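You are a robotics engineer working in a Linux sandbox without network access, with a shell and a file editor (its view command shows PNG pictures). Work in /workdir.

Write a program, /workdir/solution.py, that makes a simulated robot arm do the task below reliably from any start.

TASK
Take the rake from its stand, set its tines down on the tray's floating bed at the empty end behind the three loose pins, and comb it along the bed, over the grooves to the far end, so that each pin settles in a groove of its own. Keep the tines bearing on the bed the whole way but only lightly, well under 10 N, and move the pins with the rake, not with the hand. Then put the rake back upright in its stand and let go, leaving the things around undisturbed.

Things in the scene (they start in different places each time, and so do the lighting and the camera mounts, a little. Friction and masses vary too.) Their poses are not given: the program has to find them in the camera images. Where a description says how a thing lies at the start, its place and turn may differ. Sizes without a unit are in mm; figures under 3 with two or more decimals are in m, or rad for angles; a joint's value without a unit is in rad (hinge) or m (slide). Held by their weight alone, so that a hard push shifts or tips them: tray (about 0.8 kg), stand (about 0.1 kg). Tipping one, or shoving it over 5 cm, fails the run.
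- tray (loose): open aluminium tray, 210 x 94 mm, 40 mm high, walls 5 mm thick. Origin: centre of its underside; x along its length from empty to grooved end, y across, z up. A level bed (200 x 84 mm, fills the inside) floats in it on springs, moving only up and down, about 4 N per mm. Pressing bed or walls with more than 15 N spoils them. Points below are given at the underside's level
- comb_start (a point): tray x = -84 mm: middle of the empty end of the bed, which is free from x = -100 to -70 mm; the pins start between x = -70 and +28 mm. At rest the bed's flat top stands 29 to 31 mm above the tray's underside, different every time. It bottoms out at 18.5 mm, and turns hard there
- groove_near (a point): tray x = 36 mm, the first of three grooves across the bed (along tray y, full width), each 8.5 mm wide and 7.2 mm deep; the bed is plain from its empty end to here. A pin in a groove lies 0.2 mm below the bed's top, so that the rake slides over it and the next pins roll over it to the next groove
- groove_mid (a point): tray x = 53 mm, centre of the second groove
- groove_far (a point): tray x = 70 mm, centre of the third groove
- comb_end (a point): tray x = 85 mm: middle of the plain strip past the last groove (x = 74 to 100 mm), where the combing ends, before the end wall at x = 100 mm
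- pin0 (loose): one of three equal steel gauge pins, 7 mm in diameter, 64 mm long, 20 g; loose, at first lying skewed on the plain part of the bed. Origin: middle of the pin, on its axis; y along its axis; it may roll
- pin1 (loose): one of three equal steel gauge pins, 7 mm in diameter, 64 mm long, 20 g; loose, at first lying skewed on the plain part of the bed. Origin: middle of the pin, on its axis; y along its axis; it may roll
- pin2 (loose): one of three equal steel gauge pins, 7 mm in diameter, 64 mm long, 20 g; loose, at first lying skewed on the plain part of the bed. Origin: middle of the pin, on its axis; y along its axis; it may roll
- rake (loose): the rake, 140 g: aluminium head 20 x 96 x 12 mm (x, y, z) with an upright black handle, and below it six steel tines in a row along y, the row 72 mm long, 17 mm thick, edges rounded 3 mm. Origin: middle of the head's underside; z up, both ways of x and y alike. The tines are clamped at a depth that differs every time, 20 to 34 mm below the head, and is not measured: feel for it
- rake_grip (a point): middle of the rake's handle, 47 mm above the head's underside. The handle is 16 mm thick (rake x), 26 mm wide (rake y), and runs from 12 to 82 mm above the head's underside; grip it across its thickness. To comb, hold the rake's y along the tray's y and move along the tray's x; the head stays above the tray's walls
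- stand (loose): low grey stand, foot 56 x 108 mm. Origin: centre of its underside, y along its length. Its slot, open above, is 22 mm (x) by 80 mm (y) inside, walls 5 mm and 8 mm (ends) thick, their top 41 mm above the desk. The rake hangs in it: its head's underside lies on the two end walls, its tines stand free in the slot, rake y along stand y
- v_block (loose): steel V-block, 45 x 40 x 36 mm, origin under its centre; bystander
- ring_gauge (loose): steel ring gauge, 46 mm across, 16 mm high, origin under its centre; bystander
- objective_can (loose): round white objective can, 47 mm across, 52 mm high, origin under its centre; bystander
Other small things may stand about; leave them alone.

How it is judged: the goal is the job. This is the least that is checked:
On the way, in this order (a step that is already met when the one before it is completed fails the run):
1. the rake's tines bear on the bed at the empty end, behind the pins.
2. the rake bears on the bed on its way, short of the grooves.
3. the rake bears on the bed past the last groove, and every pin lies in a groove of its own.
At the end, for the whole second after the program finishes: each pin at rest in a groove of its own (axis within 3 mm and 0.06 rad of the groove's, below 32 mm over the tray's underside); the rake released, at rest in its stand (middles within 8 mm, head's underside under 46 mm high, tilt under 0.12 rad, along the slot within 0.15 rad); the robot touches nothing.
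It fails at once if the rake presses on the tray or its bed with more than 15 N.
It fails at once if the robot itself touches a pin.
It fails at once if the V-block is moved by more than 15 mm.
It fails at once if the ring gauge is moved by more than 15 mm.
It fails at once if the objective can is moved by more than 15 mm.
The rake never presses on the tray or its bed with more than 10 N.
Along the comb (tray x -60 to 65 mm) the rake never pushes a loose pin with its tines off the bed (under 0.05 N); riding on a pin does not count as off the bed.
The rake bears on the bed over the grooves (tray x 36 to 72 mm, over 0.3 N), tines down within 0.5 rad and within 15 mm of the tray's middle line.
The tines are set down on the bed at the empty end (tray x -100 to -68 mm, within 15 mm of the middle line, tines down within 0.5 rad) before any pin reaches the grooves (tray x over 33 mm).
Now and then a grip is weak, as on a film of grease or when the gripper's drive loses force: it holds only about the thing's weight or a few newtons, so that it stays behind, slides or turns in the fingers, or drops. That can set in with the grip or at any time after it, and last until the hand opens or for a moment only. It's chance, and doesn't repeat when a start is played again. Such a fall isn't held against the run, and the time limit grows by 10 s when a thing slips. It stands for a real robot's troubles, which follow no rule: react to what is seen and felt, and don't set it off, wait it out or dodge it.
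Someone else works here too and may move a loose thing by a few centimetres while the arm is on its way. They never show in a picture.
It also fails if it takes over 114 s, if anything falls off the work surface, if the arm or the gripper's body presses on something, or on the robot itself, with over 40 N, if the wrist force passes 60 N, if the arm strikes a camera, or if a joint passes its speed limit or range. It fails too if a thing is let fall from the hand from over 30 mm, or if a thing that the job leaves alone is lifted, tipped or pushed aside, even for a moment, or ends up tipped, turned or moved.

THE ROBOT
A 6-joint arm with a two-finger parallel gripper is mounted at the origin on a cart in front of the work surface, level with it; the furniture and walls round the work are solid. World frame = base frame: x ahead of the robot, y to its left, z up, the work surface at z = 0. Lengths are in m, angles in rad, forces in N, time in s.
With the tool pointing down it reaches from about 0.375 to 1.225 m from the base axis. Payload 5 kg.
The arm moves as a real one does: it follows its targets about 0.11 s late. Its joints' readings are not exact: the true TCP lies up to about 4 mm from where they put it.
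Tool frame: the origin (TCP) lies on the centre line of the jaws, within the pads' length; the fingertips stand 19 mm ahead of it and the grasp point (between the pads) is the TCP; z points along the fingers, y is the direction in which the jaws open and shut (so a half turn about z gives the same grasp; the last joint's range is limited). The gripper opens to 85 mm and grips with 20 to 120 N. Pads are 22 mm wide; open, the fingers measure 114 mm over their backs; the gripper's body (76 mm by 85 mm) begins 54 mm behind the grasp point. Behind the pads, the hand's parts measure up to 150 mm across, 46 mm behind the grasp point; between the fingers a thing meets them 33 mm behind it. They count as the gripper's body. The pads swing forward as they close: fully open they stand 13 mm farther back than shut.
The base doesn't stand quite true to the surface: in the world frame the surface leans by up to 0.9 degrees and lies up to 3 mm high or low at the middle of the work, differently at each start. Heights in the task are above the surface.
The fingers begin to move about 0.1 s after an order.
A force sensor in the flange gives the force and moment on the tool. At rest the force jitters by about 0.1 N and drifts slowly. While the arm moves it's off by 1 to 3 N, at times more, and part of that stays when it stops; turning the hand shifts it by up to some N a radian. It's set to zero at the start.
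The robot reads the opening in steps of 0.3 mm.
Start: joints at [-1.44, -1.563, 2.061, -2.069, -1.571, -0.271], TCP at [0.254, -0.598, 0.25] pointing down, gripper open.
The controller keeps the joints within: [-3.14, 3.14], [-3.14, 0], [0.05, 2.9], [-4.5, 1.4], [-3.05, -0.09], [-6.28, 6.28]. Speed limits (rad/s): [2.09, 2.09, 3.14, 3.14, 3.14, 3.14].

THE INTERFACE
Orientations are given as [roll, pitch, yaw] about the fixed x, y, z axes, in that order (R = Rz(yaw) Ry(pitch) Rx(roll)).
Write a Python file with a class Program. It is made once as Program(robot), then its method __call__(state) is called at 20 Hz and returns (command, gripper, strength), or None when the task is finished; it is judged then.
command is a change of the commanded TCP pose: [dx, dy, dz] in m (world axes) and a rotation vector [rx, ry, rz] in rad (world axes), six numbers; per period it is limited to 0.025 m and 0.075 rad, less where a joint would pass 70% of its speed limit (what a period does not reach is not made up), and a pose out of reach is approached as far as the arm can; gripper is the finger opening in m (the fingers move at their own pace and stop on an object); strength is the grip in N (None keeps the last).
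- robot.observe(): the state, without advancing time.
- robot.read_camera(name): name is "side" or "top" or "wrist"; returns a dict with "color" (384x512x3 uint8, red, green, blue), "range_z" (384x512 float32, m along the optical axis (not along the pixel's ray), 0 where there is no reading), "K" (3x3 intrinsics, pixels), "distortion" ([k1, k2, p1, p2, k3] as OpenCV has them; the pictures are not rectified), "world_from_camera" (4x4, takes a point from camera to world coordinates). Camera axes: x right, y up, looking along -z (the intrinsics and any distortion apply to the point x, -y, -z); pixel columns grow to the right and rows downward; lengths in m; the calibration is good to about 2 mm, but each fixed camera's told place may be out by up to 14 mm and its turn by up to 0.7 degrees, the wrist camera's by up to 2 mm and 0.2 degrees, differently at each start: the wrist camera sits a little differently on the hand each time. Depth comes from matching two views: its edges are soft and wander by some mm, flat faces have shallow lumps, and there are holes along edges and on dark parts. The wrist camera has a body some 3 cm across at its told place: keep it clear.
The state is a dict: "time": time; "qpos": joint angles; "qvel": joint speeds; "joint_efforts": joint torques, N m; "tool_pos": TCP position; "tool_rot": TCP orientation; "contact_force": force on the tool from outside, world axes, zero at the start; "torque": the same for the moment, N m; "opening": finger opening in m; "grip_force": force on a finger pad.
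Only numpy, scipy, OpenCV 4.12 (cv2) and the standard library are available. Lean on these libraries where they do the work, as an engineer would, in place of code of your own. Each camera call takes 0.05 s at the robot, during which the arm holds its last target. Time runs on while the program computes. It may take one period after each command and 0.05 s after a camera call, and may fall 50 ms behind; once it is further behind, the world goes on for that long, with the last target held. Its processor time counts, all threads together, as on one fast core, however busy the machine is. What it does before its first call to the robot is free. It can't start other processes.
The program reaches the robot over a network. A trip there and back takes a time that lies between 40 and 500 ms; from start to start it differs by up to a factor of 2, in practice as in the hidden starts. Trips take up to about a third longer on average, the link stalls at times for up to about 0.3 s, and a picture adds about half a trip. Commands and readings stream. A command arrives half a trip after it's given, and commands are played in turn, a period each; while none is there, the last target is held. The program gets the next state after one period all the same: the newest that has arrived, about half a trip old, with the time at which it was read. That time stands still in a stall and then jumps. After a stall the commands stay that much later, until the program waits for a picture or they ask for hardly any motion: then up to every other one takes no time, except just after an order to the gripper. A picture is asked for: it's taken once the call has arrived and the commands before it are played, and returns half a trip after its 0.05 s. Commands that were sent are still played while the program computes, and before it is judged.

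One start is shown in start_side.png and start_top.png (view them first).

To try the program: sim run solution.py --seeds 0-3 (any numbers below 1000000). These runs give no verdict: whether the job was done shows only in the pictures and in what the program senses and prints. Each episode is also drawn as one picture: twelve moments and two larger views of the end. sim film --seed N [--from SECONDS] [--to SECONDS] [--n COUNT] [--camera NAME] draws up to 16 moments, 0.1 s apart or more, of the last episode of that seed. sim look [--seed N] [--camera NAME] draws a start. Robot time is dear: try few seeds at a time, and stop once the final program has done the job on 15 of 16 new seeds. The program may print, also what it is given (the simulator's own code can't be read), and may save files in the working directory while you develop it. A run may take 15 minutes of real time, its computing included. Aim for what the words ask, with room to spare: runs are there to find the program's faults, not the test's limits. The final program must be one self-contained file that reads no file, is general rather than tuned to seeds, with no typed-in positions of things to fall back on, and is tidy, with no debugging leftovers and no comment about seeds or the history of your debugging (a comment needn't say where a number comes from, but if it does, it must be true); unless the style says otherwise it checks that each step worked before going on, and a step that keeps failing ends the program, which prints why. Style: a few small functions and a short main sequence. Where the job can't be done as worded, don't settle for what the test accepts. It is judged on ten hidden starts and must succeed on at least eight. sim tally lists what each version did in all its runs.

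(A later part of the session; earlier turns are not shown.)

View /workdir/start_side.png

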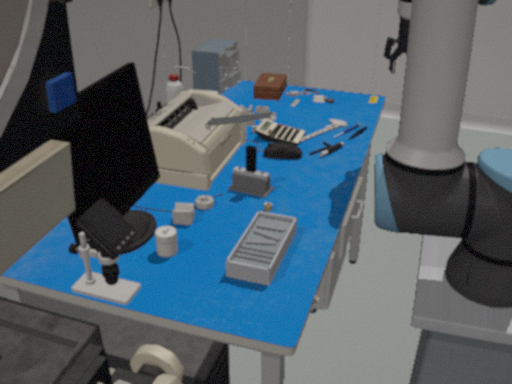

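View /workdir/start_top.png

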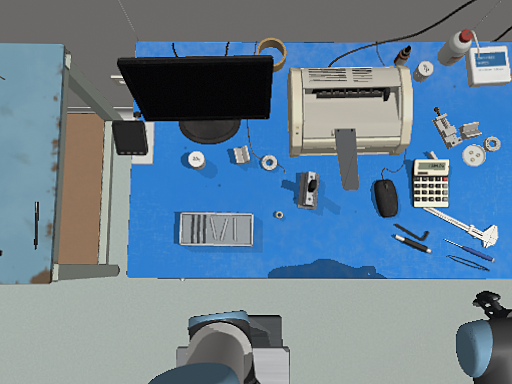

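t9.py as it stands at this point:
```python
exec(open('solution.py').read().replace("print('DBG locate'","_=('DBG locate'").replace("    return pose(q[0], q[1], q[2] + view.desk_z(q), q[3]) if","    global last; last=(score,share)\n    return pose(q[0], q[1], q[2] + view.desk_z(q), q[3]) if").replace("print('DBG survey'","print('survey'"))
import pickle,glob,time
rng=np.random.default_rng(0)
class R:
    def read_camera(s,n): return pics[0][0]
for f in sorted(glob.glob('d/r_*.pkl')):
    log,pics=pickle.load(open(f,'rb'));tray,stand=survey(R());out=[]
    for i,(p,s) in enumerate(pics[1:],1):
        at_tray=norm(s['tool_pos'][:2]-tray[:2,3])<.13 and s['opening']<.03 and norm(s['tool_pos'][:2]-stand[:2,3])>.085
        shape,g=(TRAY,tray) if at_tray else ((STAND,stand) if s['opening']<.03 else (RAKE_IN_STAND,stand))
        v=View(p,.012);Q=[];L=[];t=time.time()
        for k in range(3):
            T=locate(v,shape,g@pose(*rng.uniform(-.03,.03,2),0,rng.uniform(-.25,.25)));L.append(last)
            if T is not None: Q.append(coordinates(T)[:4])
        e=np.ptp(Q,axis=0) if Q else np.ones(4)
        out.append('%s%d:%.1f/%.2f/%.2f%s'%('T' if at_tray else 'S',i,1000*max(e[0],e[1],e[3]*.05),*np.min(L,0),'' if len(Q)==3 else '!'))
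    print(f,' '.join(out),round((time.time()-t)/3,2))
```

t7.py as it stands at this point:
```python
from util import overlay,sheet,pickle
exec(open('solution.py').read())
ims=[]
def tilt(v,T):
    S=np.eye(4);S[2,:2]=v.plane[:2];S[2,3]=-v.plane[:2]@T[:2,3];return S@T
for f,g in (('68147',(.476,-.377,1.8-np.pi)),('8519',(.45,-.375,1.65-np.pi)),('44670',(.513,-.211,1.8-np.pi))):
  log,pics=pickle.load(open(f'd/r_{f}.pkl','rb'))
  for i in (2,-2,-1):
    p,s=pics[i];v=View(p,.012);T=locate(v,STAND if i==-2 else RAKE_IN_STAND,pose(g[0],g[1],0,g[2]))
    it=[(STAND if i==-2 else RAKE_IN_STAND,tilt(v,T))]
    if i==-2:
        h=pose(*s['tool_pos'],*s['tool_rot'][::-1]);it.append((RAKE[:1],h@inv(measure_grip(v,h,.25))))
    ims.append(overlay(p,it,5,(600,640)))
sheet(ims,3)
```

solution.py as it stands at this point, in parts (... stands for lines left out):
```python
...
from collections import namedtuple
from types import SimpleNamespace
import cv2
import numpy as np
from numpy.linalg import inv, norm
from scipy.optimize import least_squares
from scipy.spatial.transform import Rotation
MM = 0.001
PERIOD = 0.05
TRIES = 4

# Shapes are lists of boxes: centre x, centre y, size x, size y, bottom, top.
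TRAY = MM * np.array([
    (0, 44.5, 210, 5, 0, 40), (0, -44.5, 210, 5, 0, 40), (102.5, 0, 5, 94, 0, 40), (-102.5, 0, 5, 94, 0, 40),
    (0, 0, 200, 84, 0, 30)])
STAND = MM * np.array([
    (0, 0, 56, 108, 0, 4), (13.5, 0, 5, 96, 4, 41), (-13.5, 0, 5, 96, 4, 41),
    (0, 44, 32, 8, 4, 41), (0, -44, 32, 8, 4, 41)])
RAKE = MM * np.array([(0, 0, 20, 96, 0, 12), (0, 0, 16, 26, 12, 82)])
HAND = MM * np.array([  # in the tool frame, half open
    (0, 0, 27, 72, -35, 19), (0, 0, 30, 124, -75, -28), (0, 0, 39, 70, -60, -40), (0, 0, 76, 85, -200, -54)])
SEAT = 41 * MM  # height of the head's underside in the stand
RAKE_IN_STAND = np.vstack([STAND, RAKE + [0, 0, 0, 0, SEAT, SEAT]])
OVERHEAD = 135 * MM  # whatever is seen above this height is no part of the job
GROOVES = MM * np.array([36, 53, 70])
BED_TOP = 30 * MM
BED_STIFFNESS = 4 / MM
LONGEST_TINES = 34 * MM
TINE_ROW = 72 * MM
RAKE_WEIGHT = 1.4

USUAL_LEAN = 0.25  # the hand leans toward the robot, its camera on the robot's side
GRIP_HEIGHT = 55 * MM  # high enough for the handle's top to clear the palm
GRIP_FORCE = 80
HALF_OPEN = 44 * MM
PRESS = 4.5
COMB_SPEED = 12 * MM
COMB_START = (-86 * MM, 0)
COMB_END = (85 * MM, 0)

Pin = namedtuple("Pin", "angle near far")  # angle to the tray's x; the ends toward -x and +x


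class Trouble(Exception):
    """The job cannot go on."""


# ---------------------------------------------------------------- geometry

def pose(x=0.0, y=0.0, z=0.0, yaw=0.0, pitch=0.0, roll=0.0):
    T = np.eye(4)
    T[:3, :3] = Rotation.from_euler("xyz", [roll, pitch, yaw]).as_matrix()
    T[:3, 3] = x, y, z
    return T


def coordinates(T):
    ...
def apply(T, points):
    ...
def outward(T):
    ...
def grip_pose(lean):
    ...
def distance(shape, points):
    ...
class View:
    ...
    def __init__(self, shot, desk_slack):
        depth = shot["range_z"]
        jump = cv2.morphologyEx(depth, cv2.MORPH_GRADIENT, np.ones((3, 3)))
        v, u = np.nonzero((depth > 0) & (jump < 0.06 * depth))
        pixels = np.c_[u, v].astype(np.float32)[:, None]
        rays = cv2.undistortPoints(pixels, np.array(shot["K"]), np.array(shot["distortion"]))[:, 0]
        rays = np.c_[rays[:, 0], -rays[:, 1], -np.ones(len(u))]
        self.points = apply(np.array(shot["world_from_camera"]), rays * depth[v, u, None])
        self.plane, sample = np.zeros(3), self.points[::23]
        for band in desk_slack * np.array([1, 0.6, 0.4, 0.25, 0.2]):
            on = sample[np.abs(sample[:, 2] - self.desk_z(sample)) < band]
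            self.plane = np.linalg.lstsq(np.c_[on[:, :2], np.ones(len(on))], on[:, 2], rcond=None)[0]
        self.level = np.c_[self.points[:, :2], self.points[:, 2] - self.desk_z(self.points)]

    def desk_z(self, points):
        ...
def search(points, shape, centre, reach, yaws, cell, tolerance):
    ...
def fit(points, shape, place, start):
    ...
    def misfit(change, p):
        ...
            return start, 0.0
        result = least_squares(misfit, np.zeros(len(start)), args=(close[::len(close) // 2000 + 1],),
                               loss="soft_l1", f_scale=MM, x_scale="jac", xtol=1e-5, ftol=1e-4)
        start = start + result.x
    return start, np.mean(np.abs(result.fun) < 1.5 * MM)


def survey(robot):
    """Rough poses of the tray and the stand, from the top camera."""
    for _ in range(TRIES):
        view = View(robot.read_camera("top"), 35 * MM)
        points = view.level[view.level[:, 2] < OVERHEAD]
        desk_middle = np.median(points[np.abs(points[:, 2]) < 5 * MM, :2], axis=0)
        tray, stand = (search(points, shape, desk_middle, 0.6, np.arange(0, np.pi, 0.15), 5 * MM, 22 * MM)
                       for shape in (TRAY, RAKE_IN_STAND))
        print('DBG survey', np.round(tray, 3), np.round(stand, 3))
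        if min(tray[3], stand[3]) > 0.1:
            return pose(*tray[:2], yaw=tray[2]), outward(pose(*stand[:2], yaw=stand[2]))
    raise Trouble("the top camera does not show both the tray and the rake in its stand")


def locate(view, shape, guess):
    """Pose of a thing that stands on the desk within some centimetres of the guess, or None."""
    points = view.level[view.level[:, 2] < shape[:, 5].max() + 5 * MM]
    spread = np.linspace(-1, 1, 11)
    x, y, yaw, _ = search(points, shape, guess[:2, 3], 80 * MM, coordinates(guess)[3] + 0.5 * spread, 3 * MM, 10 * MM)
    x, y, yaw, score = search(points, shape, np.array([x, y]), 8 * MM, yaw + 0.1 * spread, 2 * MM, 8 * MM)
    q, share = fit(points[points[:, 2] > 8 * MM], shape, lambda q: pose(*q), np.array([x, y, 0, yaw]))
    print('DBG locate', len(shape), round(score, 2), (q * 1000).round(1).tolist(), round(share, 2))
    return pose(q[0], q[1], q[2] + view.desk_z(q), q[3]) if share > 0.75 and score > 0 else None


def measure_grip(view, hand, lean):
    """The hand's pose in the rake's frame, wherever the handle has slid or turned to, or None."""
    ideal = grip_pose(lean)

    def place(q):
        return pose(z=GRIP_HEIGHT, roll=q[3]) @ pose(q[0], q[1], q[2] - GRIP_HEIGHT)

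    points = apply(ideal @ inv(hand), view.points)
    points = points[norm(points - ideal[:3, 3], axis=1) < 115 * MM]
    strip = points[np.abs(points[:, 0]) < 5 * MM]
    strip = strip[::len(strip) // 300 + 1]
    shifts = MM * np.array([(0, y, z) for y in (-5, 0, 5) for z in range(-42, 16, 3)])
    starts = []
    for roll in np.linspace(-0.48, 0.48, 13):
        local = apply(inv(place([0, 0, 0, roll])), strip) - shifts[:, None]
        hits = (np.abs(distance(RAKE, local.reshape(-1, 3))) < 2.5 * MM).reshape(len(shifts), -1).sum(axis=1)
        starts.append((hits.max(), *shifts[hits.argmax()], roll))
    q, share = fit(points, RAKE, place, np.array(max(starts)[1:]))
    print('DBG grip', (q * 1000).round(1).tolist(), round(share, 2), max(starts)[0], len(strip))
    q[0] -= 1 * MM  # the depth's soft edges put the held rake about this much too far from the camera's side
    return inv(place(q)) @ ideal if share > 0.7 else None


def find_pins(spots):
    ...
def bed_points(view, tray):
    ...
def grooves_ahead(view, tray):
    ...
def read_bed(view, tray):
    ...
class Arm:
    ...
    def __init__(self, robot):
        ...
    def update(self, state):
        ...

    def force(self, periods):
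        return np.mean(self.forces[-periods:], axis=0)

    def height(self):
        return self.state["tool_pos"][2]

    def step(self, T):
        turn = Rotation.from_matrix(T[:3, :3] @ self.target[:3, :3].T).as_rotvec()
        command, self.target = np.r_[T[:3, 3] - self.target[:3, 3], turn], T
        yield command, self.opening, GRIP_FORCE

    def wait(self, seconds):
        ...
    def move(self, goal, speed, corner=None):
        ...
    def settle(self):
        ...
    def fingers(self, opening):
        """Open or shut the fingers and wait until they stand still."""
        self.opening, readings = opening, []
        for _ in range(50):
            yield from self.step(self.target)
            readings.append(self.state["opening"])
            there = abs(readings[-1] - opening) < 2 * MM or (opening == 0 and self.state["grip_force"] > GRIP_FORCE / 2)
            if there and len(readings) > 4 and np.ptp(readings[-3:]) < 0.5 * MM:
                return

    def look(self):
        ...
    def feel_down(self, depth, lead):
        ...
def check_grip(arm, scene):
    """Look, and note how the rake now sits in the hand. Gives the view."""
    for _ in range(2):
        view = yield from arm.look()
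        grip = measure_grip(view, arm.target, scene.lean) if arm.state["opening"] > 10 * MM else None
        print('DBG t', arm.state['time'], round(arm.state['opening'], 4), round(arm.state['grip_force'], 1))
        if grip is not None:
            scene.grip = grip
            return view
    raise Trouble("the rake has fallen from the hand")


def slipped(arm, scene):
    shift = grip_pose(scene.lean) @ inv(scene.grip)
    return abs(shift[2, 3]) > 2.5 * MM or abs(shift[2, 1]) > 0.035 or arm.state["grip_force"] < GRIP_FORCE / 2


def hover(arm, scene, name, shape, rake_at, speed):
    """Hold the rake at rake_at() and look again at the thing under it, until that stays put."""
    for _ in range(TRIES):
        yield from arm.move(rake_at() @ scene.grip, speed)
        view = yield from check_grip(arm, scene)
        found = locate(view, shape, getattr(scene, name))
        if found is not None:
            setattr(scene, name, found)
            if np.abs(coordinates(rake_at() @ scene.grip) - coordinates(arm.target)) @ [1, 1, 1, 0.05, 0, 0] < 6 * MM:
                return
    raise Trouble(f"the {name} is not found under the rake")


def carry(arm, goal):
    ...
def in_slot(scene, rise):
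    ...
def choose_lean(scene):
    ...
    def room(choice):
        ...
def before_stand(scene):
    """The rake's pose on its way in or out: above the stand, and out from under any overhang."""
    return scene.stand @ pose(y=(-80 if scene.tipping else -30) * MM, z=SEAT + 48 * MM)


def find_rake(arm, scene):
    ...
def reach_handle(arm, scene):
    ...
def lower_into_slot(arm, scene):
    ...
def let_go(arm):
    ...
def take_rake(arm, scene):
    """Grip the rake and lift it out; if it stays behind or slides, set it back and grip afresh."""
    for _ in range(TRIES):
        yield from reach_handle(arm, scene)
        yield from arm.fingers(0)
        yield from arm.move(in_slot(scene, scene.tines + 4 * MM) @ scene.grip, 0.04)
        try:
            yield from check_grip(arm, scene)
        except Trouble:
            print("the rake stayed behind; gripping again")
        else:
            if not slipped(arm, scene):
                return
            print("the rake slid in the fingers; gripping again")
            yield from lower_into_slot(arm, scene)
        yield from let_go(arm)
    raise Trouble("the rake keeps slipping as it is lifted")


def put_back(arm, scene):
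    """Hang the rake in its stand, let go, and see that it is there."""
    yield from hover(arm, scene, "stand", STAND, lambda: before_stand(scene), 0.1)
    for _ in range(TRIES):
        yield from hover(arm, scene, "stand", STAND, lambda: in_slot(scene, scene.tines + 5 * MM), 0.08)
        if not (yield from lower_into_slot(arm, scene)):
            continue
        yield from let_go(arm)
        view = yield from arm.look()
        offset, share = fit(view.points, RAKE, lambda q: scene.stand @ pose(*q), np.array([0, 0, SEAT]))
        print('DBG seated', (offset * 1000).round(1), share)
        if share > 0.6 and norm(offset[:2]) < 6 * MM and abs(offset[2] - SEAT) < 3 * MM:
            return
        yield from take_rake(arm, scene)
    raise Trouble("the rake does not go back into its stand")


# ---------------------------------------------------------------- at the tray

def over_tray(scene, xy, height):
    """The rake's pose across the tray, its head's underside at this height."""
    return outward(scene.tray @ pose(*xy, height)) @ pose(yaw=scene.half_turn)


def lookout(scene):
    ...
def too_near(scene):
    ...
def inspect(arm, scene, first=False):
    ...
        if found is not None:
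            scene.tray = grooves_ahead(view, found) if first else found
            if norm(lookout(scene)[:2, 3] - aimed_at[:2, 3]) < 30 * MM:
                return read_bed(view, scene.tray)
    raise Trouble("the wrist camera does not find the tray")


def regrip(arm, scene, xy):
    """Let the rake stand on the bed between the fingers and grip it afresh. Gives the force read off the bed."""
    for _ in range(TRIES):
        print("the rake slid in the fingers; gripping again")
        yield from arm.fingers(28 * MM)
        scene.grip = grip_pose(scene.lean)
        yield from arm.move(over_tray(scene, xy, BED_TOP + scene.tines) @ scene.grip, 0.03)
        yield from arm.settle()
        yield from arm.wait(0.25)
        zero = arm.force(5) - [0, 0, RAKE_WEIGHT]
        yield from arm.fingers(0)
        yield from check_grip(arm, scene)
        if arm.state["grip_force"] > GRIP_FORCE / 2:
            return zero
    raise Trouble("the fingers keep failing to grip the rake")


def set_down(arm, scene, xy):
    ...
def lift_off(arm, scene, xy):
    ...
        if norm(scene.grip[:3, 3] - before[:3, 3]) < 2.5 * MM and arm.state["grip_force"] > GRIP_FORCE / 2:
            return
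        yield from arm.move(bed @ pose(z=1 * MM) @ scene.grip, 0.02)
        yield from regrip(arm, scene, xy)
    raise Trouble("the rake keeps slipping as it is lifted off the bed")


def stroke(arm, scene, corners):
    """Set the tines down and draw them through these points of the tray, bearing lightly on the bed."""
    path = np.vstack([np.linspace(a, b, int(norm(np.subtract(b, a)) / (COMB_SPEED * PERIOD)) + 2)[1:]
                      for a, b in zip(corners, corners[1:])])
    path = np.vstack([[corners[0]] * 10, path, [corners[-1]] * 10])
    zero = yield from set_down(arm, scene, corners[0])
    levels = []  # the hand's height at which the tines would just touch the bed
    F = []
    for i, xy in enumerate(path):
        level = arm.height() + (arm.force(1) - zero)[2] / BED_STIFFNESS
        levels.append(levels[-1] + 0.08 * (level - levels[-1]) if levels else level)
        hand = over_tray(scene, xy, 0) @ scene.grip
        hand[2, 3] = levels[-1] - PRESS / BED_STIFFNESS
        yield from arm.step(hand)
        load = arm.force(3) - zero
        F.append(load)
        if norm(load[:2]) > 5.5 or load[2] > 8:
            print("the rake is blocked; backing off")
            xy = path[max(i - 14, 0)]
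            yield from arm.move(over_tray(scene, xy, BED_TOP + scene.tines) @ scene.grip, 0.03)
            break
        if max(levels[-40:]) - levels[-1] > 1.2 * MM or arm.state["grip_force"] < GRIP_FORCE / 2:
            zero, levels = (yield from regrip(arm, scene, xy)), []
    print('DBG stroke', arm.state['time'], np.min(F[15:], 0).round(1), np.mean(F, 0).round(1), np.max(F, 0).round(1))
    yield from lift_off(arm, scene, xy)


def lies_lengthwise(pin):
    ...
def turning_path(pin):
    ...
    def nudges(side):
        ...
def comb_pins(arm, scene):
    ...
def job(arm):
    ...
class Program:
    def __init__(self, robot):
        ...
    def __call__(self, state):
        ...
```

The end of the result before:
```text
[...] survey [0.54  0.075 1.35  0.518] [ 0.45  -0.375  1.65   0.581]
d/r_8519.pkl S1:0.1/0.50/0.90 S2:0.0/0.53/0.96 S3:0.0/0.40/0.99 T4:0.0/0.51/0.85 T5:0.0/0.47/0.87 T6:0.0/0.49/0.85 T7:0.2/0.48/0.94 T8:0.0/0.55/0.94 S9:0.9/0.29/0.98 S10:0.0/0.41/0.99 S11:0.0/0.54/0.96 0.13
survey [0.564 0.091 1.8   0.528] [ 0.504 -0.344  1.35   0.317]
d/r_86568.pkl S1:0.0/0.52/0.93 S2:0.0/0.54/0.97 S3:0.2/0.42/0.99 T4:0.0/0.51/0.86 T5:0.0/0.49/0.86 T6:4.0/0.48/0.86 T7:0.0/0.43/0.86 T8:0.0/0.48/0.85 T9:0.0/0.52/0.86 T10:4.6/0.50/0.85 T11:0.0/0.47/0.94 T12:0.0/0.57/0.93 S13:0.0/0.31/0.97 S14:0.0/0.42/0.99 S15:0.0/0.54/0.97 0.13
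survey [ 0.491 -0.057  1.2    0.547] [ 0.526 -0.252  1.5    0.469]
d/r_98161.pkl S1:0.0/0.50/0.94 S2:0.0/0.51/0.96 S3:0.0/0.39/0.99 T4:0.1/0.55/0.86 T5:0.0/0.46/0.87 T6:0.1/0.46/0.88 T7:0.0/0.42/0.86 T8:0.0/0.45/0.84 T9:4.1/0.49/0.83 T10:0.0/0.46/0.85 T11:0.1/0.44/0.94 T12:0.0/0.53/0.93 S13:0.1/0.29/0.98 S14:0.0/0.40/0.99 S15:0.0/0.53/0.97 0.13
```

```bash
cd /workdir; python3 - <<'E'
s=open('solution.py').read()
a=s.index("def fit(");b=s.index("def survey")
s=s[:a]+'''def faces_toward(shape, eye):
    """The tops and those sides of the shape's boxes that face the eye, each as a flat box."""
    faces = []
    for x, y, size_x, size_y, bottom, top in shape:
        faces.append((x, y, size_x, size_y, top, top))
        if abs(eye[0] - x) > size_x / 2:
            faces.append((x + np.copysign(size_x / 2, eye[0] - x), y, 0, size_y, bottom, top))
        if abs(eye[1] - y) > size_y / 2:
            faces.append((x, y + np.copysign(size_y / 2, eye[1] - y), size_x, 0, bottom, top))
    return np.array(faces)


def fit(points, eye, shape, place, q):
    """Refine the numbers q for which the shape at place(q) meets the points. Gives q and the share that fit."""
    faces = faces_toward(shape, apply(inv(place(q)), eye))

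    def misfit(change, p):
        return distance(faces, apply(inv(place(q + change)), p))

    points = points[norm(points - place(q)[:3, 3], axis=1) < 130 * MM]
    points = points[::len(points) // 8000 + 1]
    for band in (7 * MM, 4 * MM):
        close = points[misfit(0, points) < band]
        if len(close) < 100:
            return q, 0.0
        result = least_squares(misfit, np.zeros(len(q)), args=(close[::len(close) // 1500 + 1],),
                               loss="soft_l1", f_scale=MM, x_scale="jac", xtol=1e-5, ftol=1e-4)
        q = q + result.x
    return q, np.mean(result.fun < 1.5 * MM)


'''+s[b:]
s=s.replace('''        self.points = apply(np.array(shot["world_from_camera"]), rays * depth[v, u, None])
''','''        camera = np.array(shot["world_from_camera"])
        self.eye, self.points = camera[:3, 3], apply(camera, rays * depth[v, u, None])
''')
s=s.replace("fit(points[points[:, 2] > 8 * MM], shape,","fit(points[points[:, 2] > 8 * MM], view.eye, shape,")
s=s.replace("fit(points, RAKE, place,","fit(points, apply(ideal @ inv(hand), view.eye), RAKE, place,").replace("fit(view.points, RAKE,","fit(view.points, view.eye, RAKE,")
s=s.replace('''    """The rake's pose on its way in or out: above the stand, and out from under any overhang."""
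    return scene.stand @ pose(y=(-80 if scene.tipping else -30) * MM, z=SEAT + 48 * MM)''','''    """The rake's pose on its way in or out: clear of any overhang, and aside so as not to hide the stand."""
    return scene.stand @ pose(-45 * MM, (-80 if scene.tipping else -30) * MM, SEAT + 48 * MM)''')
open('solution.py','w').write(s)
E
python3 t9.py | grep -v survey; cat > t10.py <<'E'
exec(open('solution.py').read())
import pickle,time
for f,lean in (('68147',.25),('8519',.25),('44670',.25),('23104',.75)):
  log,pics=pickle.load(open(f'd/r_{f}.pkl','rb'))
  for p,s in (pics[3],pics[-2]):
    v=View(p,.012);t=time.time();measure_grip(v,pose(*s['tool_pos'],*s['tool_rot'][::-1]),lean)
print(time.time()-t)
E
python3 t10.py; python3 t7.py
```

View /workdir/m.png

```text
d/r_18401.pkl S1:0.1/0.47/0.89 S2:0.1/0.35/0.95 S3:0.0/0.29/1.00 T4:0.2/0.21/0.90 T5:0.1/0.38/0.95 T6:0.0/0.23/0.96 T7:0.0/0.22/0.97 S8:0.0/0.32/0.99 S9:0.0/0.29/1.00 S10:0.0/0.32/0.97 0.2
d/r_23104.pkl S1:0.0/0.49/0.88 S2:0.5/0.47/0.94 S3:0.1/0.20/0.99 T4:0.3/0.49/0.92 T5:0.1/0.28/0.93 T6:0.1/0.27/0.95 T7:0.0/0.39/0.98 T8:0.2/0.44/0.92 S9:1.2/0.23/0.96 S10:0.2/0.29/0.97 S11:0.3/0.49/0.95 0.2
d/r_30606.pkl S1:0.6/0.50/0.89 S2:0.1/0.51/0.94 S3:0.0/0.41/0.99 T4:0.1/0.55/0.92 T5:0.2/0.47/0.94 T6:0.2/0.48/0.93 T7:0.0/0.56/0.93 S8:0.1/0.28/0.94 S9:0.0/0.42/0.98 S10:0.1/0.53/0.95 0.19
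d/r_35481.pkl S1:0.0/0.50/0.88 S2:0.2/0.54/0.95 S3:0.0/0.42/0.97 T4:0.0/0.48/0.92 T5:0.0/0.47/0.92 T6:0.0/0.46/0.93 T7:0.0/0.43/0.92 T8:0.0/0.46/0.91 T9:0.0/0.49/0.90 T10:0.0/0.45/0.91 T11:0.0/0.46/0.94 T12:0.0/0.53/0.93 S13:0.0/0.29/0.97 S14:0.0/0.40/0.97 S15:0.2/0.52/0.95 0.18
d/r_44429.pkl S1:0.0/0.49/0.91 S2:0.2/0.55/0.94 S3:0.0/0.43/0.99 T4:0.1/0.47/0.89 T5:0.0/0.48/0.92 T6:0.2/0.47/0.94 T7:0.0/0.53/0.93 S8:1.4/0.26/0.96 S9:0.0/0.42/0.98 S10:0.2/0.52/0.95 0.19
d/r_44670.pkl S1:0.0/0.50/0.90 S2:0.0/0.53/0.95 S3:0.0/0.42/0.98 T4:0.1/0.48/0.90 T5:0.1/0.47/0.91 T6:0.0/0.46/0.95 T7:0.1/0.51/0.93 S8:0.0/0.30/0.95 S9:0.4/0.42/0.98 S10:0.1/0.54/0.94 0.17
d/r_63231.pkl S1:0.1/0.48/0.89 S2:0.0/0.52/0.94 S3:0.0/0.43/0.98 T4:0.1/0.52/0.91 T5:0.1/0.47/0.93 T6:0.0/0.51/0.92 T7:0.0/0.50/0.91 0.18
d/r_66773.pkl S1:0.3/0.51/0.89 S2:0.1/0.52/0.96 S3:0.3/0.38/0.99 T4:0.0/0.60/0.91 T5:0.0/0.44/0.94 T6:0.0/0.42/0.95 T7:0.1/0.38/0.93 T8:0.1/0.47/0.95 T9:0.0/0.51/0.92 T10:0.0/0.44/0.94 T11:0.0/0.41/0.96 T12:0.0/0.52/0.94 S13:0.0/0.16/0.00! S14:0.1/0.37/0.99 S15:0.2/0.54/0.97 0.21
d/r_68147.pkl S1:1.0/0.53/0.87 S2:0.0/0.53/0.93 S3:0.0/0.42/0.98 T4:0.1/0.52/0.91 T5:0.0/0.45/0.93 T6:0.0/0.47/0.95 T7:0.0/0.54/0.93 S8:0.0/0.28/0.97 S9:0.0/0.44/0.97 S10:0.0/0.56/0.95 0.19
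d/r_75833.pkl S1:0.2/0.46/0.86 S2:0.0/0.53/0.95 S3:0.0/0.42/0.98 T4:0.1/0.56/0.91 T5:0.0/0.48/0.92 T6:0.3/0.47/0.93 T7:0.0/0.45/0.92 T8:0.0/0.46/0.93 T9:0.0/0.50/0.91 T10:0.1/0.48/0.92 T11:0.0/0.47/0.94 T12:0.1/0.53/0.92 S13:0.0/0.29/0.97 S14:0.0/0.42/0.98 S15:0.3/0.52/0.94 0.17
d/r_8519.pkl S1:0.0/0.50/0.89 S2:0.3/0.53/0.94 S3:0.0/0.40/0.98 T4:0.0/0.51/0.92 T5:0.1/0.47/0.93 T6:0.1/0.49/0.92 T7:0.1/0.48/0.94 T8:0.2/0.55/0.93 S9:0.1/0.29/0.95 S10:0.0/0.41/0.98 S11:0.0/0.54/0.95 0.18
d/r_86568.pkl S1:0.4/0.52/0.90 S2:0.0/0.54/0.95 S3:0.0/0.42/0.98 T4:0.1/0.51/0.91 T5:0.1/0.49/0.93 T6:0.1/0.48/0.92 T7:0.7/0.43/0.92 T8:0.0/0.48/0.95 T9:0.3/0.52/0.93 T10:0.0/0.50/0.93 T11:0.2/0.47/0.95 T12:0.0/0.57/0.94 S13:0.0/0.31/0.96 S14:0.0/0.42/0.98 S15:0.4/0.54/0.94 0.22
d/r_98161.pkl S1:0.2/0.50/0.89 S2:0.1/0.51/0.94 S3:0.0/0.39/0.98 T4:0.1/0.55/0.91 T5:0.0/0.46/0.92 T6:0.0/0.46/0.91 T7:0.1/0.42/0.92 T8:0.0/0.45/0.93 T9:0.0/0.49/0.91 T10:0.2/0.46/0.92 T11:1.1/0.44/0.93 T12:0.1/0.53/0.93 S13:0.5/0.29/0.96 S14:0.0/0.40/0.98 S15:0.0/0.53/0.95 0.2
DBG grip [0.8, -0.5, -0.5, 1.5] 0.84 196 298
DBG grip [0.7, -0.5, -0.5, -0.6] 0.85 189 295
DBG grip [0.9, 0.2, -0.3, -7.1] 0.87 209 288
DBG grip [0.7, 0.1, -0.4, -15.9] 0.86 220 298
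DBG grip [-1.1, 0.1, -0.2, -4.5] 0.85 196 282
DBG grip [-1.1, 0.1, -0.2, -11.7] 0.87 203 289
DBG grip [-0.7, 0.6, -0.1, -12.5] 0.91 191 299
DBG grip [-0.4, 0.5, 0.0, -3.3] 0.9 173 290
0.0918583869934082
DBG locate 7 0.56 [459.6, -384.2, -0.3, -1393.0] 0.93
DBG locate 5 0.43 [459.6, -383.8, -0.3, -1393.8] 0.97
DBG grip [0.7, -0.5, -0.5, -0.6] 0.85 189 295
DBG locate 7 0.56 [459.5, -382.7, -0.3, -1385.1] 0.95
DBG locate 7 0.56 [463.7, -376.1, -0.1, -1513.8] 0.95
DBG locate 5 0.42 [463.3, -375.7, -0.1, -1529.2] 0.98
DBG grip [0.7, 0.1, -0.4, -15.9] 0.86 220 298
DBG locate 7 0.56 [463.6, -375.1, -0.1, -1518.2] 0.95
DBG locate 7 0.55 [502.4, -229.3, -0.2, -1342.4] 0.95
DBG locate 5 0.42 [501.8, -228.7, -0.2, -1356.6] 0.99
DBG grip [-1.1, 0.1, -0.2, -11.7] 0.87 203 289
DBG locate 7 0.54 [502.2, -228.2, -0.2, -1357.0] 0.94
```

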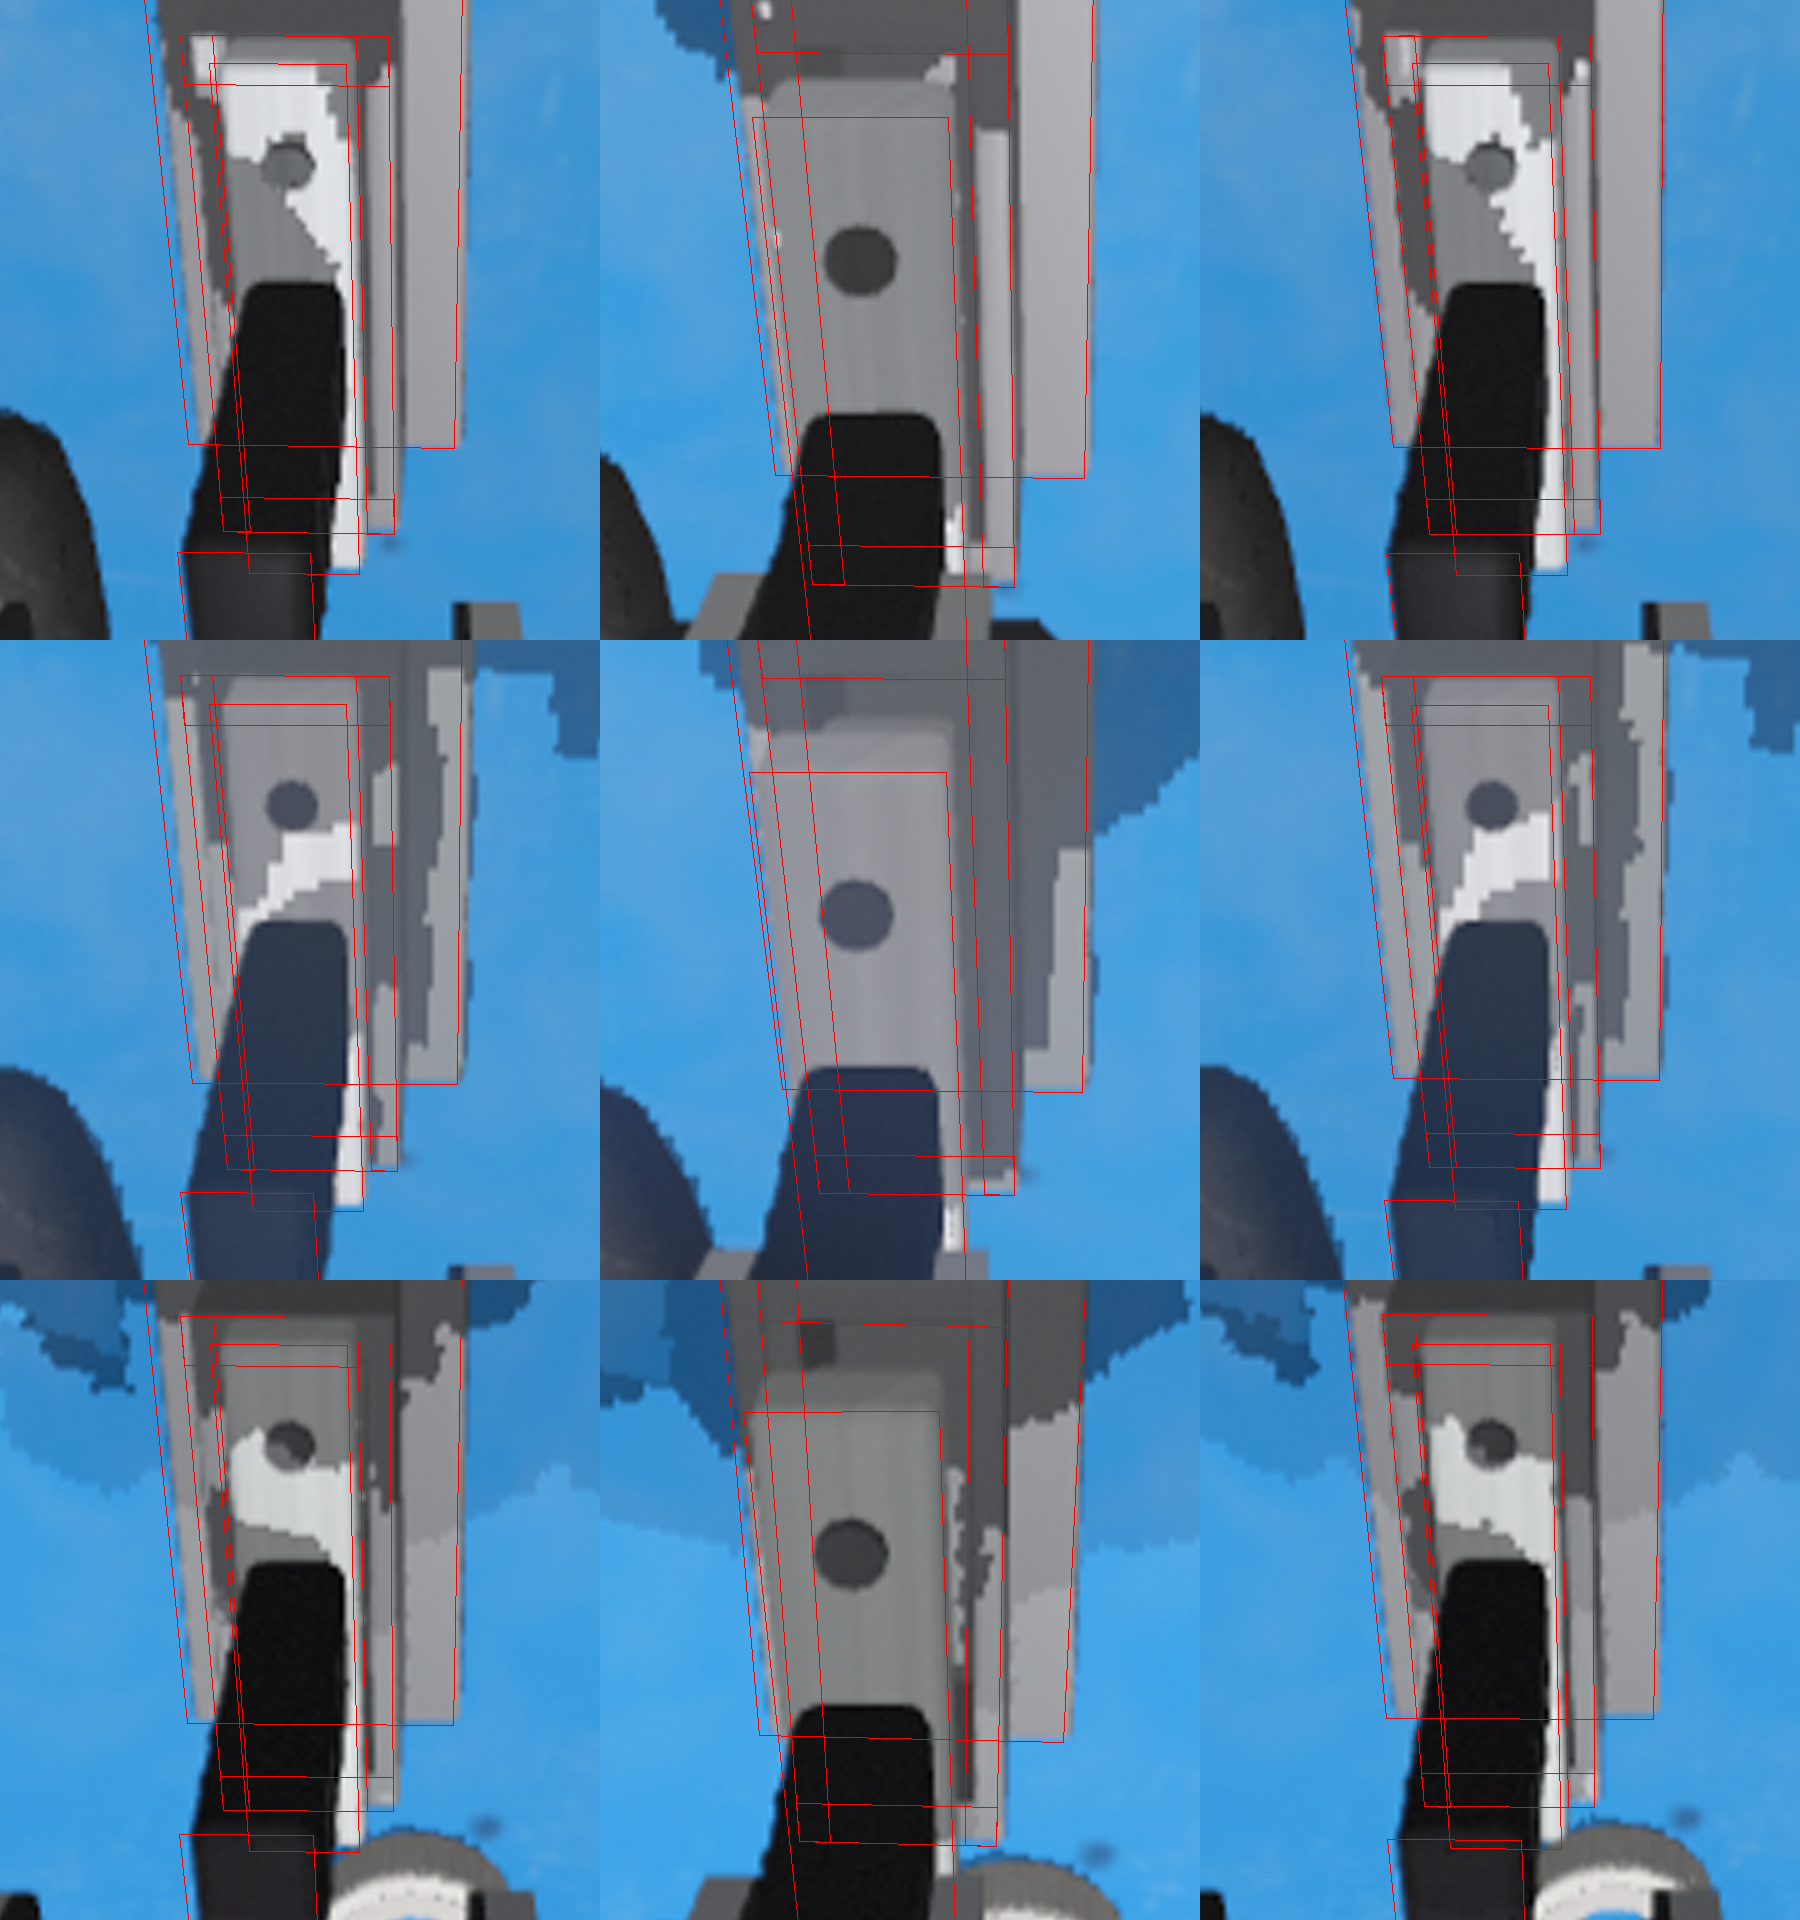

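```bash
cd /workdir; python3 - <<'E'
s=open('solution.py').read()
def rep(a,b):
    global s
    assert a in s,a
    s=s.replace(a,b)
rep('''STAND = MM * np.array([
    (0, 0, 56, 108, 0, 4), (13.5, 0, 5, 96, 4, 41), (-13.5, 0, 5, 96, 4, 41),
    (0, 44, 32, 8, 4, 41), (0, -44, 32, 8, 4, 41)])''','''STAND = MM * np.array([  # without its foot, which is too thin to tell from the desk
    (13.5, 0, 5, 96, 0, 41), (-13.5, 0, 5, 96, 0, 41), (0, 44, 32, 8, 0, 41), (0, -44, 32, 8, 0, 41)])''')
rep('''    """The job cannot go on."""
''','''    """The job cannot go on."""


class Dropped(Trouble):
    """The rake is no longer in the hand."""
''')
rep('raise Trouble("the rake has fallen from the hand")','raise Dropped("the rake has fallen from the hand")')
rep('''        except Trouble:
            print("the rake stayed''','''        except Dropped:
            print("the rake stayed''')
rep('''            if np.abs(coordinates(rake_at() @ scene.grip) - coordinates(arm.target)) @ [1, 1, 1, 0.05, 0, 0] < 6 * MM:
''','''            error = inv(rake_at()) @ arm.target @ inv(scene.grip)
            if norm(error[:2, 3]) < 4 * MM and norm(error[1:3, 0]) < 0.04 or error[2, 3] < -12 * MM:
''')
rep('''    """Hold the rake at rake_at() and look again at the thing under it, until that stays put."""''',
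'''    """Hold the rake at rake_at() and look again at the thing under it, until that stays put or the rake slides onto it."""''')
a=s.index('def put_back');b=s.index('# ---------------------------------------------------------------- at the tray')
s=s[:a]+'''def is_seated(view, scene):
    stand = locate(view, RAKE_IN_STAND, scene.stand)
    if stand is None:
        return False
    q, share = fit(view.points, view.eye, RAKE, lambda q: stand @ pose(*q[:3], roll=q[3]), np.array([0, 0, SEAT, 0]))
    print('DBG seated', (q * 1000).round(1), share)
    return share > 0.6 and norm(q[:2]) < 6 * MM and abs(q[2] - SEAT) < 3 * MM and abs(q[3]) < 0.06


def put_back(arm, scene):
    """Hang the rake in its stand, let go, and see that it is there."""
    yield from hover(arm, scene, "stand", STAND, lambda: before_stand(scene), 0.1)
    for _ in range(TRIES):
        try:
            yield from hover(arm, scene, "stand", STAND, lambda: in_slot(scene, scene.tines + 5 * MM), 0.08)
            if not (yield from lower_into_slot(arm, scene)):
                continue
        except Dropped:
            print("the rake fell from the hand over its stand")
        yield from let_go(arm)
        if is_seated((yield from arm.look()), scene):
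            return
        yield from take_rake(arm, scene)
    raise Trouble("the rake does not go back into its stand")


'''+s[b:]
a=s.index('def regrip');b=s.index('def stroke')
s=s[:a]+'''def head_height(arm, scene):
    """Height of the head's underside over the tray's, as commanded."""
    return (inv(scene.tray) @ arm.target @ inv(scene.grip))[2, 3]


def regrip(arm, scene, xy):
    """Let the rake stand on the bed between the fingers and grip it afresh. Gives the force read off the bed."""
    print("the rake slid in the fingers; gripping again")
    yield from check_grip(arm, scene)
    scene.tines = head_height(arm, scene) - BED_TOP
    for _ in range(TRIES):
        yield from arm.fingers(28 * MM)
        yield from arm.move(over_tray(scene, xy, BED_TOP + scene.tines) @ grip_pose(scene.lean), 0.03)
        yield from arm.settle()
        yield from arm.wait(0.25)
        zero = arm.force(5) - [0, 0, RAKE_WEIGHT]
        yield from arm.fingers(0)
        yield from check_grip(arm, scene)
        if arm.grips():
            return zero
    raise Trouble("the fingers keep failing to grip the rake")


def set_down(arm, scene, xy):
    """Feel for the bed, which also tells the tines' depth. Gives the force read off the bed."""
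    yield from hover(arm, scene, "tray", TRAY, lambda: over_tray(scene, xy, BED_TOP + scene.tines + 20 * MM), 0.1)
    start = min(BED_TOP + scene.tines + 6 * MM, head_height(arm, scene))
    yield from arm.move(over_tray(scene, xy, start) @ scene.grip, 0.03)
    zero = yield from arm.feel_down(start - BED_TOP - SHORTEST_TINES + 5 * MM, 1.1 * MM)
    if zero is None:
        yield from check_grip(arm, scene)
        if head_height(arm, scene) < BED_TOP + SHORTEST_TINES - 3 * MM:
            raise Trouble("the tines do not find the bed")
    if zero is None or slipped(arm, scene):
        return (yield from regrip(arm, scene, xy))
    scene.tines = head_height(arm, scene) + touch_level(arm, zero) - arm.target[2, 3] - BED_TOP
    print('DBG touch', arm.state['time'], scene.tines)
    return zero


def touch_level(arm, zero):
    """The hand's height at which the tines would just touch the bed, from how far they press it in."""
    return arm.height() + (arm.force(1) - zero)[2] / BED_STIFFNESS


def lift_off(arm, scene, xy):
    """Raise the tines above the walls; if the rake stays behind, grip it afresh where it stands."""
    for _ in range(TRIES):
        bed, before = over_tray(scene, xy, BED_TOP + scene.tines), scene.grip
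        yield from arm.move(bed @ pose(z=17 * MM) @ scene.grip, 0.04)
        yield from check_grip(arm, scene)
        if norm(scene.grip[:3, 3] - before[:3, 3]) < 2.5 * MM and arm.grips():
            return
        yield from arm.move(bed @ pose(z=1.5 * MM) @ scene.grip, 0.02)
        yield from arm.feel_down(4 * MM, 1.1 * MM)
        yield from regrip(arm, scene, xy)
    raise Trouble("the rake keeps slipping as it is lifted off the bed")


'''+s[b:]
rep("level = arm.height() + (arm.force(1) - zero)[2] / BED_STIFFNESS","level = touch_level(arm, zero)")
rep('LONGEST_TINES = 34 * MM','SHORTEST_TINES, LONGEST_TINES = 20 * MM, 34 * MM')
rep('''    def step(self, T):''','''    def grips(self):
        return self.state["grip_force"] > GRIP_FORCE / 2

    def step(self, T):''')
rep('(opening == 0 and self.state["grip_force"] > GRIP_FORCE / 2)','(opening == 0 and self.grips())')
s=s.replace('or arm.state["grip_force"] < GRIP_FORCE / 2','or not arm.grips()')
open('solution.py','w').write(s)
E
python3 t9.py | cut -c1-330
cat > slip.txt <<'E'

# development only: loosen the fingers at chosen stages until the program opens the hand
_loose={'on':False,'n':{}}
def _hook(name,nth,delay):
    f=globals()[name]
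    def g(arm,*a,**k):
        _loose['n'][name]=_loose['n'].get(name,0)+1
        if _loose['n'][name]==nth: _loose['at']=arm.state['time']+delay
        return (yield from f(arm,*a,**k))
    globals()[name]=g
for h in HOOKS: _hook(*h)
_P0=Program
class Program(_P0):
    def __call__(s,st):
        if _loose.get('at',1e9)<st['time'] and s.arm.opening==0: _loose['on']=True; del _loose['at']; print('LOOSE',st['time'])
        if s.arm.opening>.02: _loose['on']=False
        if _loose['on'] and st['opening']<.018: st=dict(st,grip_force=78.)
        c=super().__call__(st)
        if c is not None and _loose['on'] and c[1]==0: c=(c[0],.0166,20)
        return c
E
(cat solution.py; echo "HOOKS=[('take_rake',1,0),('stroke',1,13),('lift_off',1,0),('lower_into_slot',2,0)]"; cat slip.txt wrap.txt) > dev.py; sim run dev.py --seeds 101
```

```text
survey [0.566 0.055 1.95  0.543] [ 0.486 -0.245  1.35   0.367]
d/r_18401.pkl S1:0.2/0.35/0.89 S2:0.1/0.22/0.95 S3:0.0/0.18/1.00 T4:0.2/0.21/0.90 T5:0.1/0.38/0.95 T6:0.0/0.23/0.96 T7:0.0/0.22/0.97 S8:0.0/0.10/0.99 S9:0.0/0.17/1.00 S10:0.0/0.18/0.97 0.24
survey [0.538 0.03  1.35  0.511] [ 0.578 -0.345  1.2    0.207]
d/r_23104.pkl S1:0.0/0.37/0.88 S2:0.2/0.35/0.95 S3:0.2/0.15/0.99 T4:0.3/0.49/0.92 T5:0.1/0.28/0.93 T6:0.1/0.27/0.95 T7:0.0/0.39/0.98 T8:0.2/0.44/0.92 S9:1.2/0.08/0.96 S10:0.2/0.18/0.97 S11:0.3/0.38/0.95 0.23
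survey [0.602 0.064 1.65  0.551] [ 0.497 -0.226  1.5    0.426]
d/r_30606.pkl S1:0.5/0.38/0.88 S2:0.0/0.40/0.94 S3:0.0/0.18/0.99 T4:0.1/0.55/0.92 T5:0.2/0.47/0.94 T6:0.2/0.48/0.93 T7:0.0/0.56/0.93 S8:0.0/0.03/0.94 S9:0.0/0.20/0.98 S10:0.1/0.42/0.95 0.2
survey [0.59  0.118 1.35  0.54 ] [ 0.49  -0.252  1.35   0.473]
d/r_35481.pkl S1:0.1/0.37/0.89 S2:0.2/0.42/0.95 S3:0.0/0.19/0.97 T4:0.0/0.48/0.92 T5:0.0/0.47/0.92 T6:0.0/0.46/0.93 T7:0.0/0.43/0.92 T8:0.0/0.46/0.91 T9:0.0/0.49/0.90 T10:0.0/0.45/0.91 T11:0.0/0.46/0.94 T12:0.0/0.53/0.93 S13:0.0/0.06/0.97 S14:0.0/0.19/0.97 S15:0.0/0.41/0.95 0.21
survey [0.541 0.135 1.8   0.552] [ 0.461 -0.34   1.65   0.34 ]
d/r_44429.pkl S1:0.1/0.39/0.91 S2:0.2/0.44/0.94 S3:0.3/0.21/0.98 T4:0.1/0.47/0.89 T5:0.0/0.48/0.92 T6:0.2/0.47/0.94 T7:0.0/0.53/0.93 S8:0.0/0.04/0.96 S9:0.0/0.19/0.98 S10:0.0/0.40/0.96 0.24
survey [0.483 0.054 1.5   0.514] [ 0.513 -0.211  1.8    0.471]
d/r_44670.pkl S1:0.0/0.39/0.90 S2:0.0/0.41/0.95 S3:0.1/0.19/0.98 T4:0.1/0.48/0.90 T5:0.1/0.47/0.91 T6:0.0/0.46/0.95 T7:0.1/0.51/0.93 S8:0.0/0.06/0.95 S9:0.4/0.19/0.98 S10:0.0/0.43/0.95 0.2
survey [ 0.536 -0.015  1.35   0.541] [ 0.561 -0.22   1.35   0.415]
d/r_63231.pkl S1:0.0/0.36/0.91 S2:0.1/0.40/0.94 S3:0.0/0.21/0.98 T4:0.1/0.52/0.91 T5:0.1/0.47/0.93 T6:0.0/0.51/0.92 T7:0.0/0.50/0.91 0.25
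survey [0.569 0.068 1.5   0.543] [ 0.549 -0.357  1.35   0.263]
d/r_66773.pkl S1:0.0/0.39/0.91 S2:0.2/0.40/0.97 S3:0.2/0.21/0.99 T4:0.0/0.60/0.91 T5:0.0/0.44/0.94 T6:0.0/0.42/0.95 T7:0.1/0.38/0.93 T8:0.1/0.47/0.95 T9:0.0/0.51/0.92 T10:0.0/0.44/0.94 T11:0.0/0.41/0.96 T12:0.0/0.52/0.94 S13:25.9/0.04/0.94 S14:0.1/0.20/0.99 S15:0.3/0.42/0.97 0.24
survey [0.441 0.148 1.5   0.489] [ 0.476 -0.377  1.8    0.383]
d/r_68147.pkl S1:1.1/0.42/0.88 S2:0.0/0.43/0.93 S3:0.0/0.19/0.98 T4:0.1/0.52/0.91 T5:0.0/0.45/0.93 T6:0.0/0.47/0.95 T7:0.0/0.54/0.93 S8:26.2/0.04/0.95 S9:0.0/0.21/0.97 S10:0.0/0.45/0.95 0.2
survey [0.447 0.061 1.65  0.532] [ 0.502 -0.269  1.5    0.417]
d/r_75833.pkl S1:0.3/0.33/0.87 S2:0.1/0.41/0.94 S3:0.1/0.19/0.98 T4:0.1/0.56/0.91 T5:0.0/0.48/0.92 T6:0.3/0.47/0.93 T7:0.0/0.45/0.92 T8:0.0/0.46/0.93 T9:0.0/0.50/0.91 T10:0.1/0.48/0.92 T11:0.0/0.47/0.94 T12:0.1/0.53/0.92 S13:26.1/0.06/0.95 S14:0.0/0.20/0.98 S15:0.4/0.41/0.94 0.23
survey [0.54  0.075 1.35  0.518] [ 0.45  -0.375  1.65   0.529]
d/r_8519.pkl S1:0.0/0.37/0.89 S2:0.3/0.42/0.94 S3:0.0/0.19/0.98 T4:0.0/0.51/0.92 T5:0.1/0.47/0.93 T6:0.1/0.49/0.92 T7:0.1/0.48/0.94 T8:0.2/0.55/0.93 S9:27.0/0.05/0.93 S10:0.0/0.19/0.98 S11:0.0/0.43/0.95 0.19
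survey [0.564 0.091 1.8   0.528] [ 0.504 -0.344  1.35   0.208]
d/r_86568.pkl S1:0.3/0.41/0.90 S2:0.0/0.43/0.95 S3:0.0/0.19/0.98 T4:0.1/0.51/0.91 T5:0.1/0.49/0.93 T6:0.1/0.48/0.92 T7:0.7/0.43/0.92 T8:0.0/0.48/0.95 T9:0.3/0.52/0.93 T10:0.0/0.50/0.93 T11:0.2/0.47/0.95 T12:0.0/0.57/0.94 S13:0.0/0.07/0.96 S14:0.0/0.18/0.98 S15:0.4/0.43/0.94 0.24
survey [ 0.491 -0.057  1.2    0.547] [ 0.526 -0.252  1.65   0.398]
d/r_98161.pkl S1:0.0/0.38/0.89 S2:0.1/0.42/0.94 S3:0.0/0.15/0.98 T4:0.1/0.55/0.91 T5:0.0/0.46/0.92 T6:0.0/0.46/0.91 T7:0.1/0.42/0.92 T8:0.0/0.45/0.93 T9:0.0/0.49/0.91 T10:0.2/0.46/0.92 T11:1.1/0.44/0.93 T12:0.1/0.53/0.93 S13:0.5/0.05/0.96 S14:0.0/0.16/0.98 S15:0.0/0.41/0.95 0.23
seed 101: ran (77.84 s, 2.83 s of it while the program computed)
  peaks (forces smoothed over 0.04 s; joint_speed as a share of its limit): {'wrist_N': 3.27, 'joint_speed': 0.45}
  printed:
    DBG survey [0.602 0.064 1.65  0.551] [ 0.497 -0.226  1.5    0.426]
    DBG locate 6 0.39 [499.2, -216.1, -0.1, -1706.9] 0.89
    DBG lean (0.25, 0) 0.01 562
    DBG locate 6 0.41 [498.9, -218.2, -0.2, -1703.3] 0.96
    LOOSE 7.8833
    DBG grip [-2.9, -0.7, -38.1, 11.1] 0.82 196 275
    DBG t 10.275 0.0166 78.0
    the rake slid in the fingers; gripping again
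    DBG lean (0.25, 0) 0.01 562
    DBG locate 6 0.42 [499.0, -218.1, -0.1, -1693.8] 0.95
    DBG grip [0.1, -0.6, -0.3, 15.2] 0.87 219 286
    DBG t 22.1 0.0152 77.8
    DBG grip [0.2, -0.6, -0.3, 11.1] 0.84 219 287
    DBG t 25.2417 0.0152 77.8
    DBG locate 5 0.54 [601.1, 74.6, 0.1, -4647.0] 0.93
    DBG bed [(-87, [7.0, 28.0], [10.0, -36.0]), (84, [-57.0, -29.0], [-50.0, 36.0]), (-83, [-25.0, 29.0], [-17.0, -35.0])] [-6.6, -6.4, -5.9]
    DBG grip [0.2, -0.5, -0.3, 11.2] 0.86 223 295
    DBG t 27.0333 0.0152 77.9
    DBG locate 5 0.47 [601.2, 74.2, 0.1, -4648.3] 0.94
    DBG touch 32.0167 0.032749897821355164
    LOOSE 38.3167
    DBG stroke 47.3167 [-0.8 -1.9  0.8] [-0.1 -1.1  2.8] [0.5 0.3 4.2]
    LOOSE 47.3583
    DBG grip [-0.3, -0.6, -19.1, 17.2] 0.89 203 281
    DBG t 48.5 0.0166 78.0
    the rake slid in the fingers; gripping again
    DBG grip [-0.2, -0.7, -18.3, 22.3] 0.89 211 288
    DBG t 51.9083 0.0166 78.0
    DBG grip [0.2, -0.0, -0.0, 8.1] 0.84 219 296
    DBG t 55.025 0.0152 79.2
    DBG grip [0.1, -0.1, -0.1, 8.1] 0.85 223 300
    DBG t 56.55 0.0155 40.8
    DBG grip [0.3, -0.2, -0.1, 8.9] 0.87 240 293
    DBG t 58.9083 0.0155 40.8
    DBG locate 5 0.54 [601.1, 74.3, -0.0, -4647.2] 0.94
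    DBG bed [] [-0.4, -0.6, -0.8]
    DBG grip [0.2, -0.1, -0.2, 9.1] 0.86 224 283
    DBG t 61.7667 0.0155 40.8
    DBG locate 4 0.32 [499.1, -217.8, -0.0, -1690.7] 0.99
    DBG grip [0.4, -0.2, -0.1, 6.7] 0.86 228 300
    DBG t 63.6833 0.0155 40.8
    DBG locate 4 0.18 [499.2, -218.4, -0.1, -1700.2] 0.98
    LOOSE 64.3083
    DBG locate 6 0.41 [498.6, -218.5, -0.1, -1694.8] 0.94
    DBG seated [-3.6  0.8 40.8  9. ] 0.8614718614718615
    done: three pins in their grooves, the rake back in its stand
    d/r_30606.pkl
seed 101 drawn, picture: /workdir/pics/film_25_101.png
1 run
```

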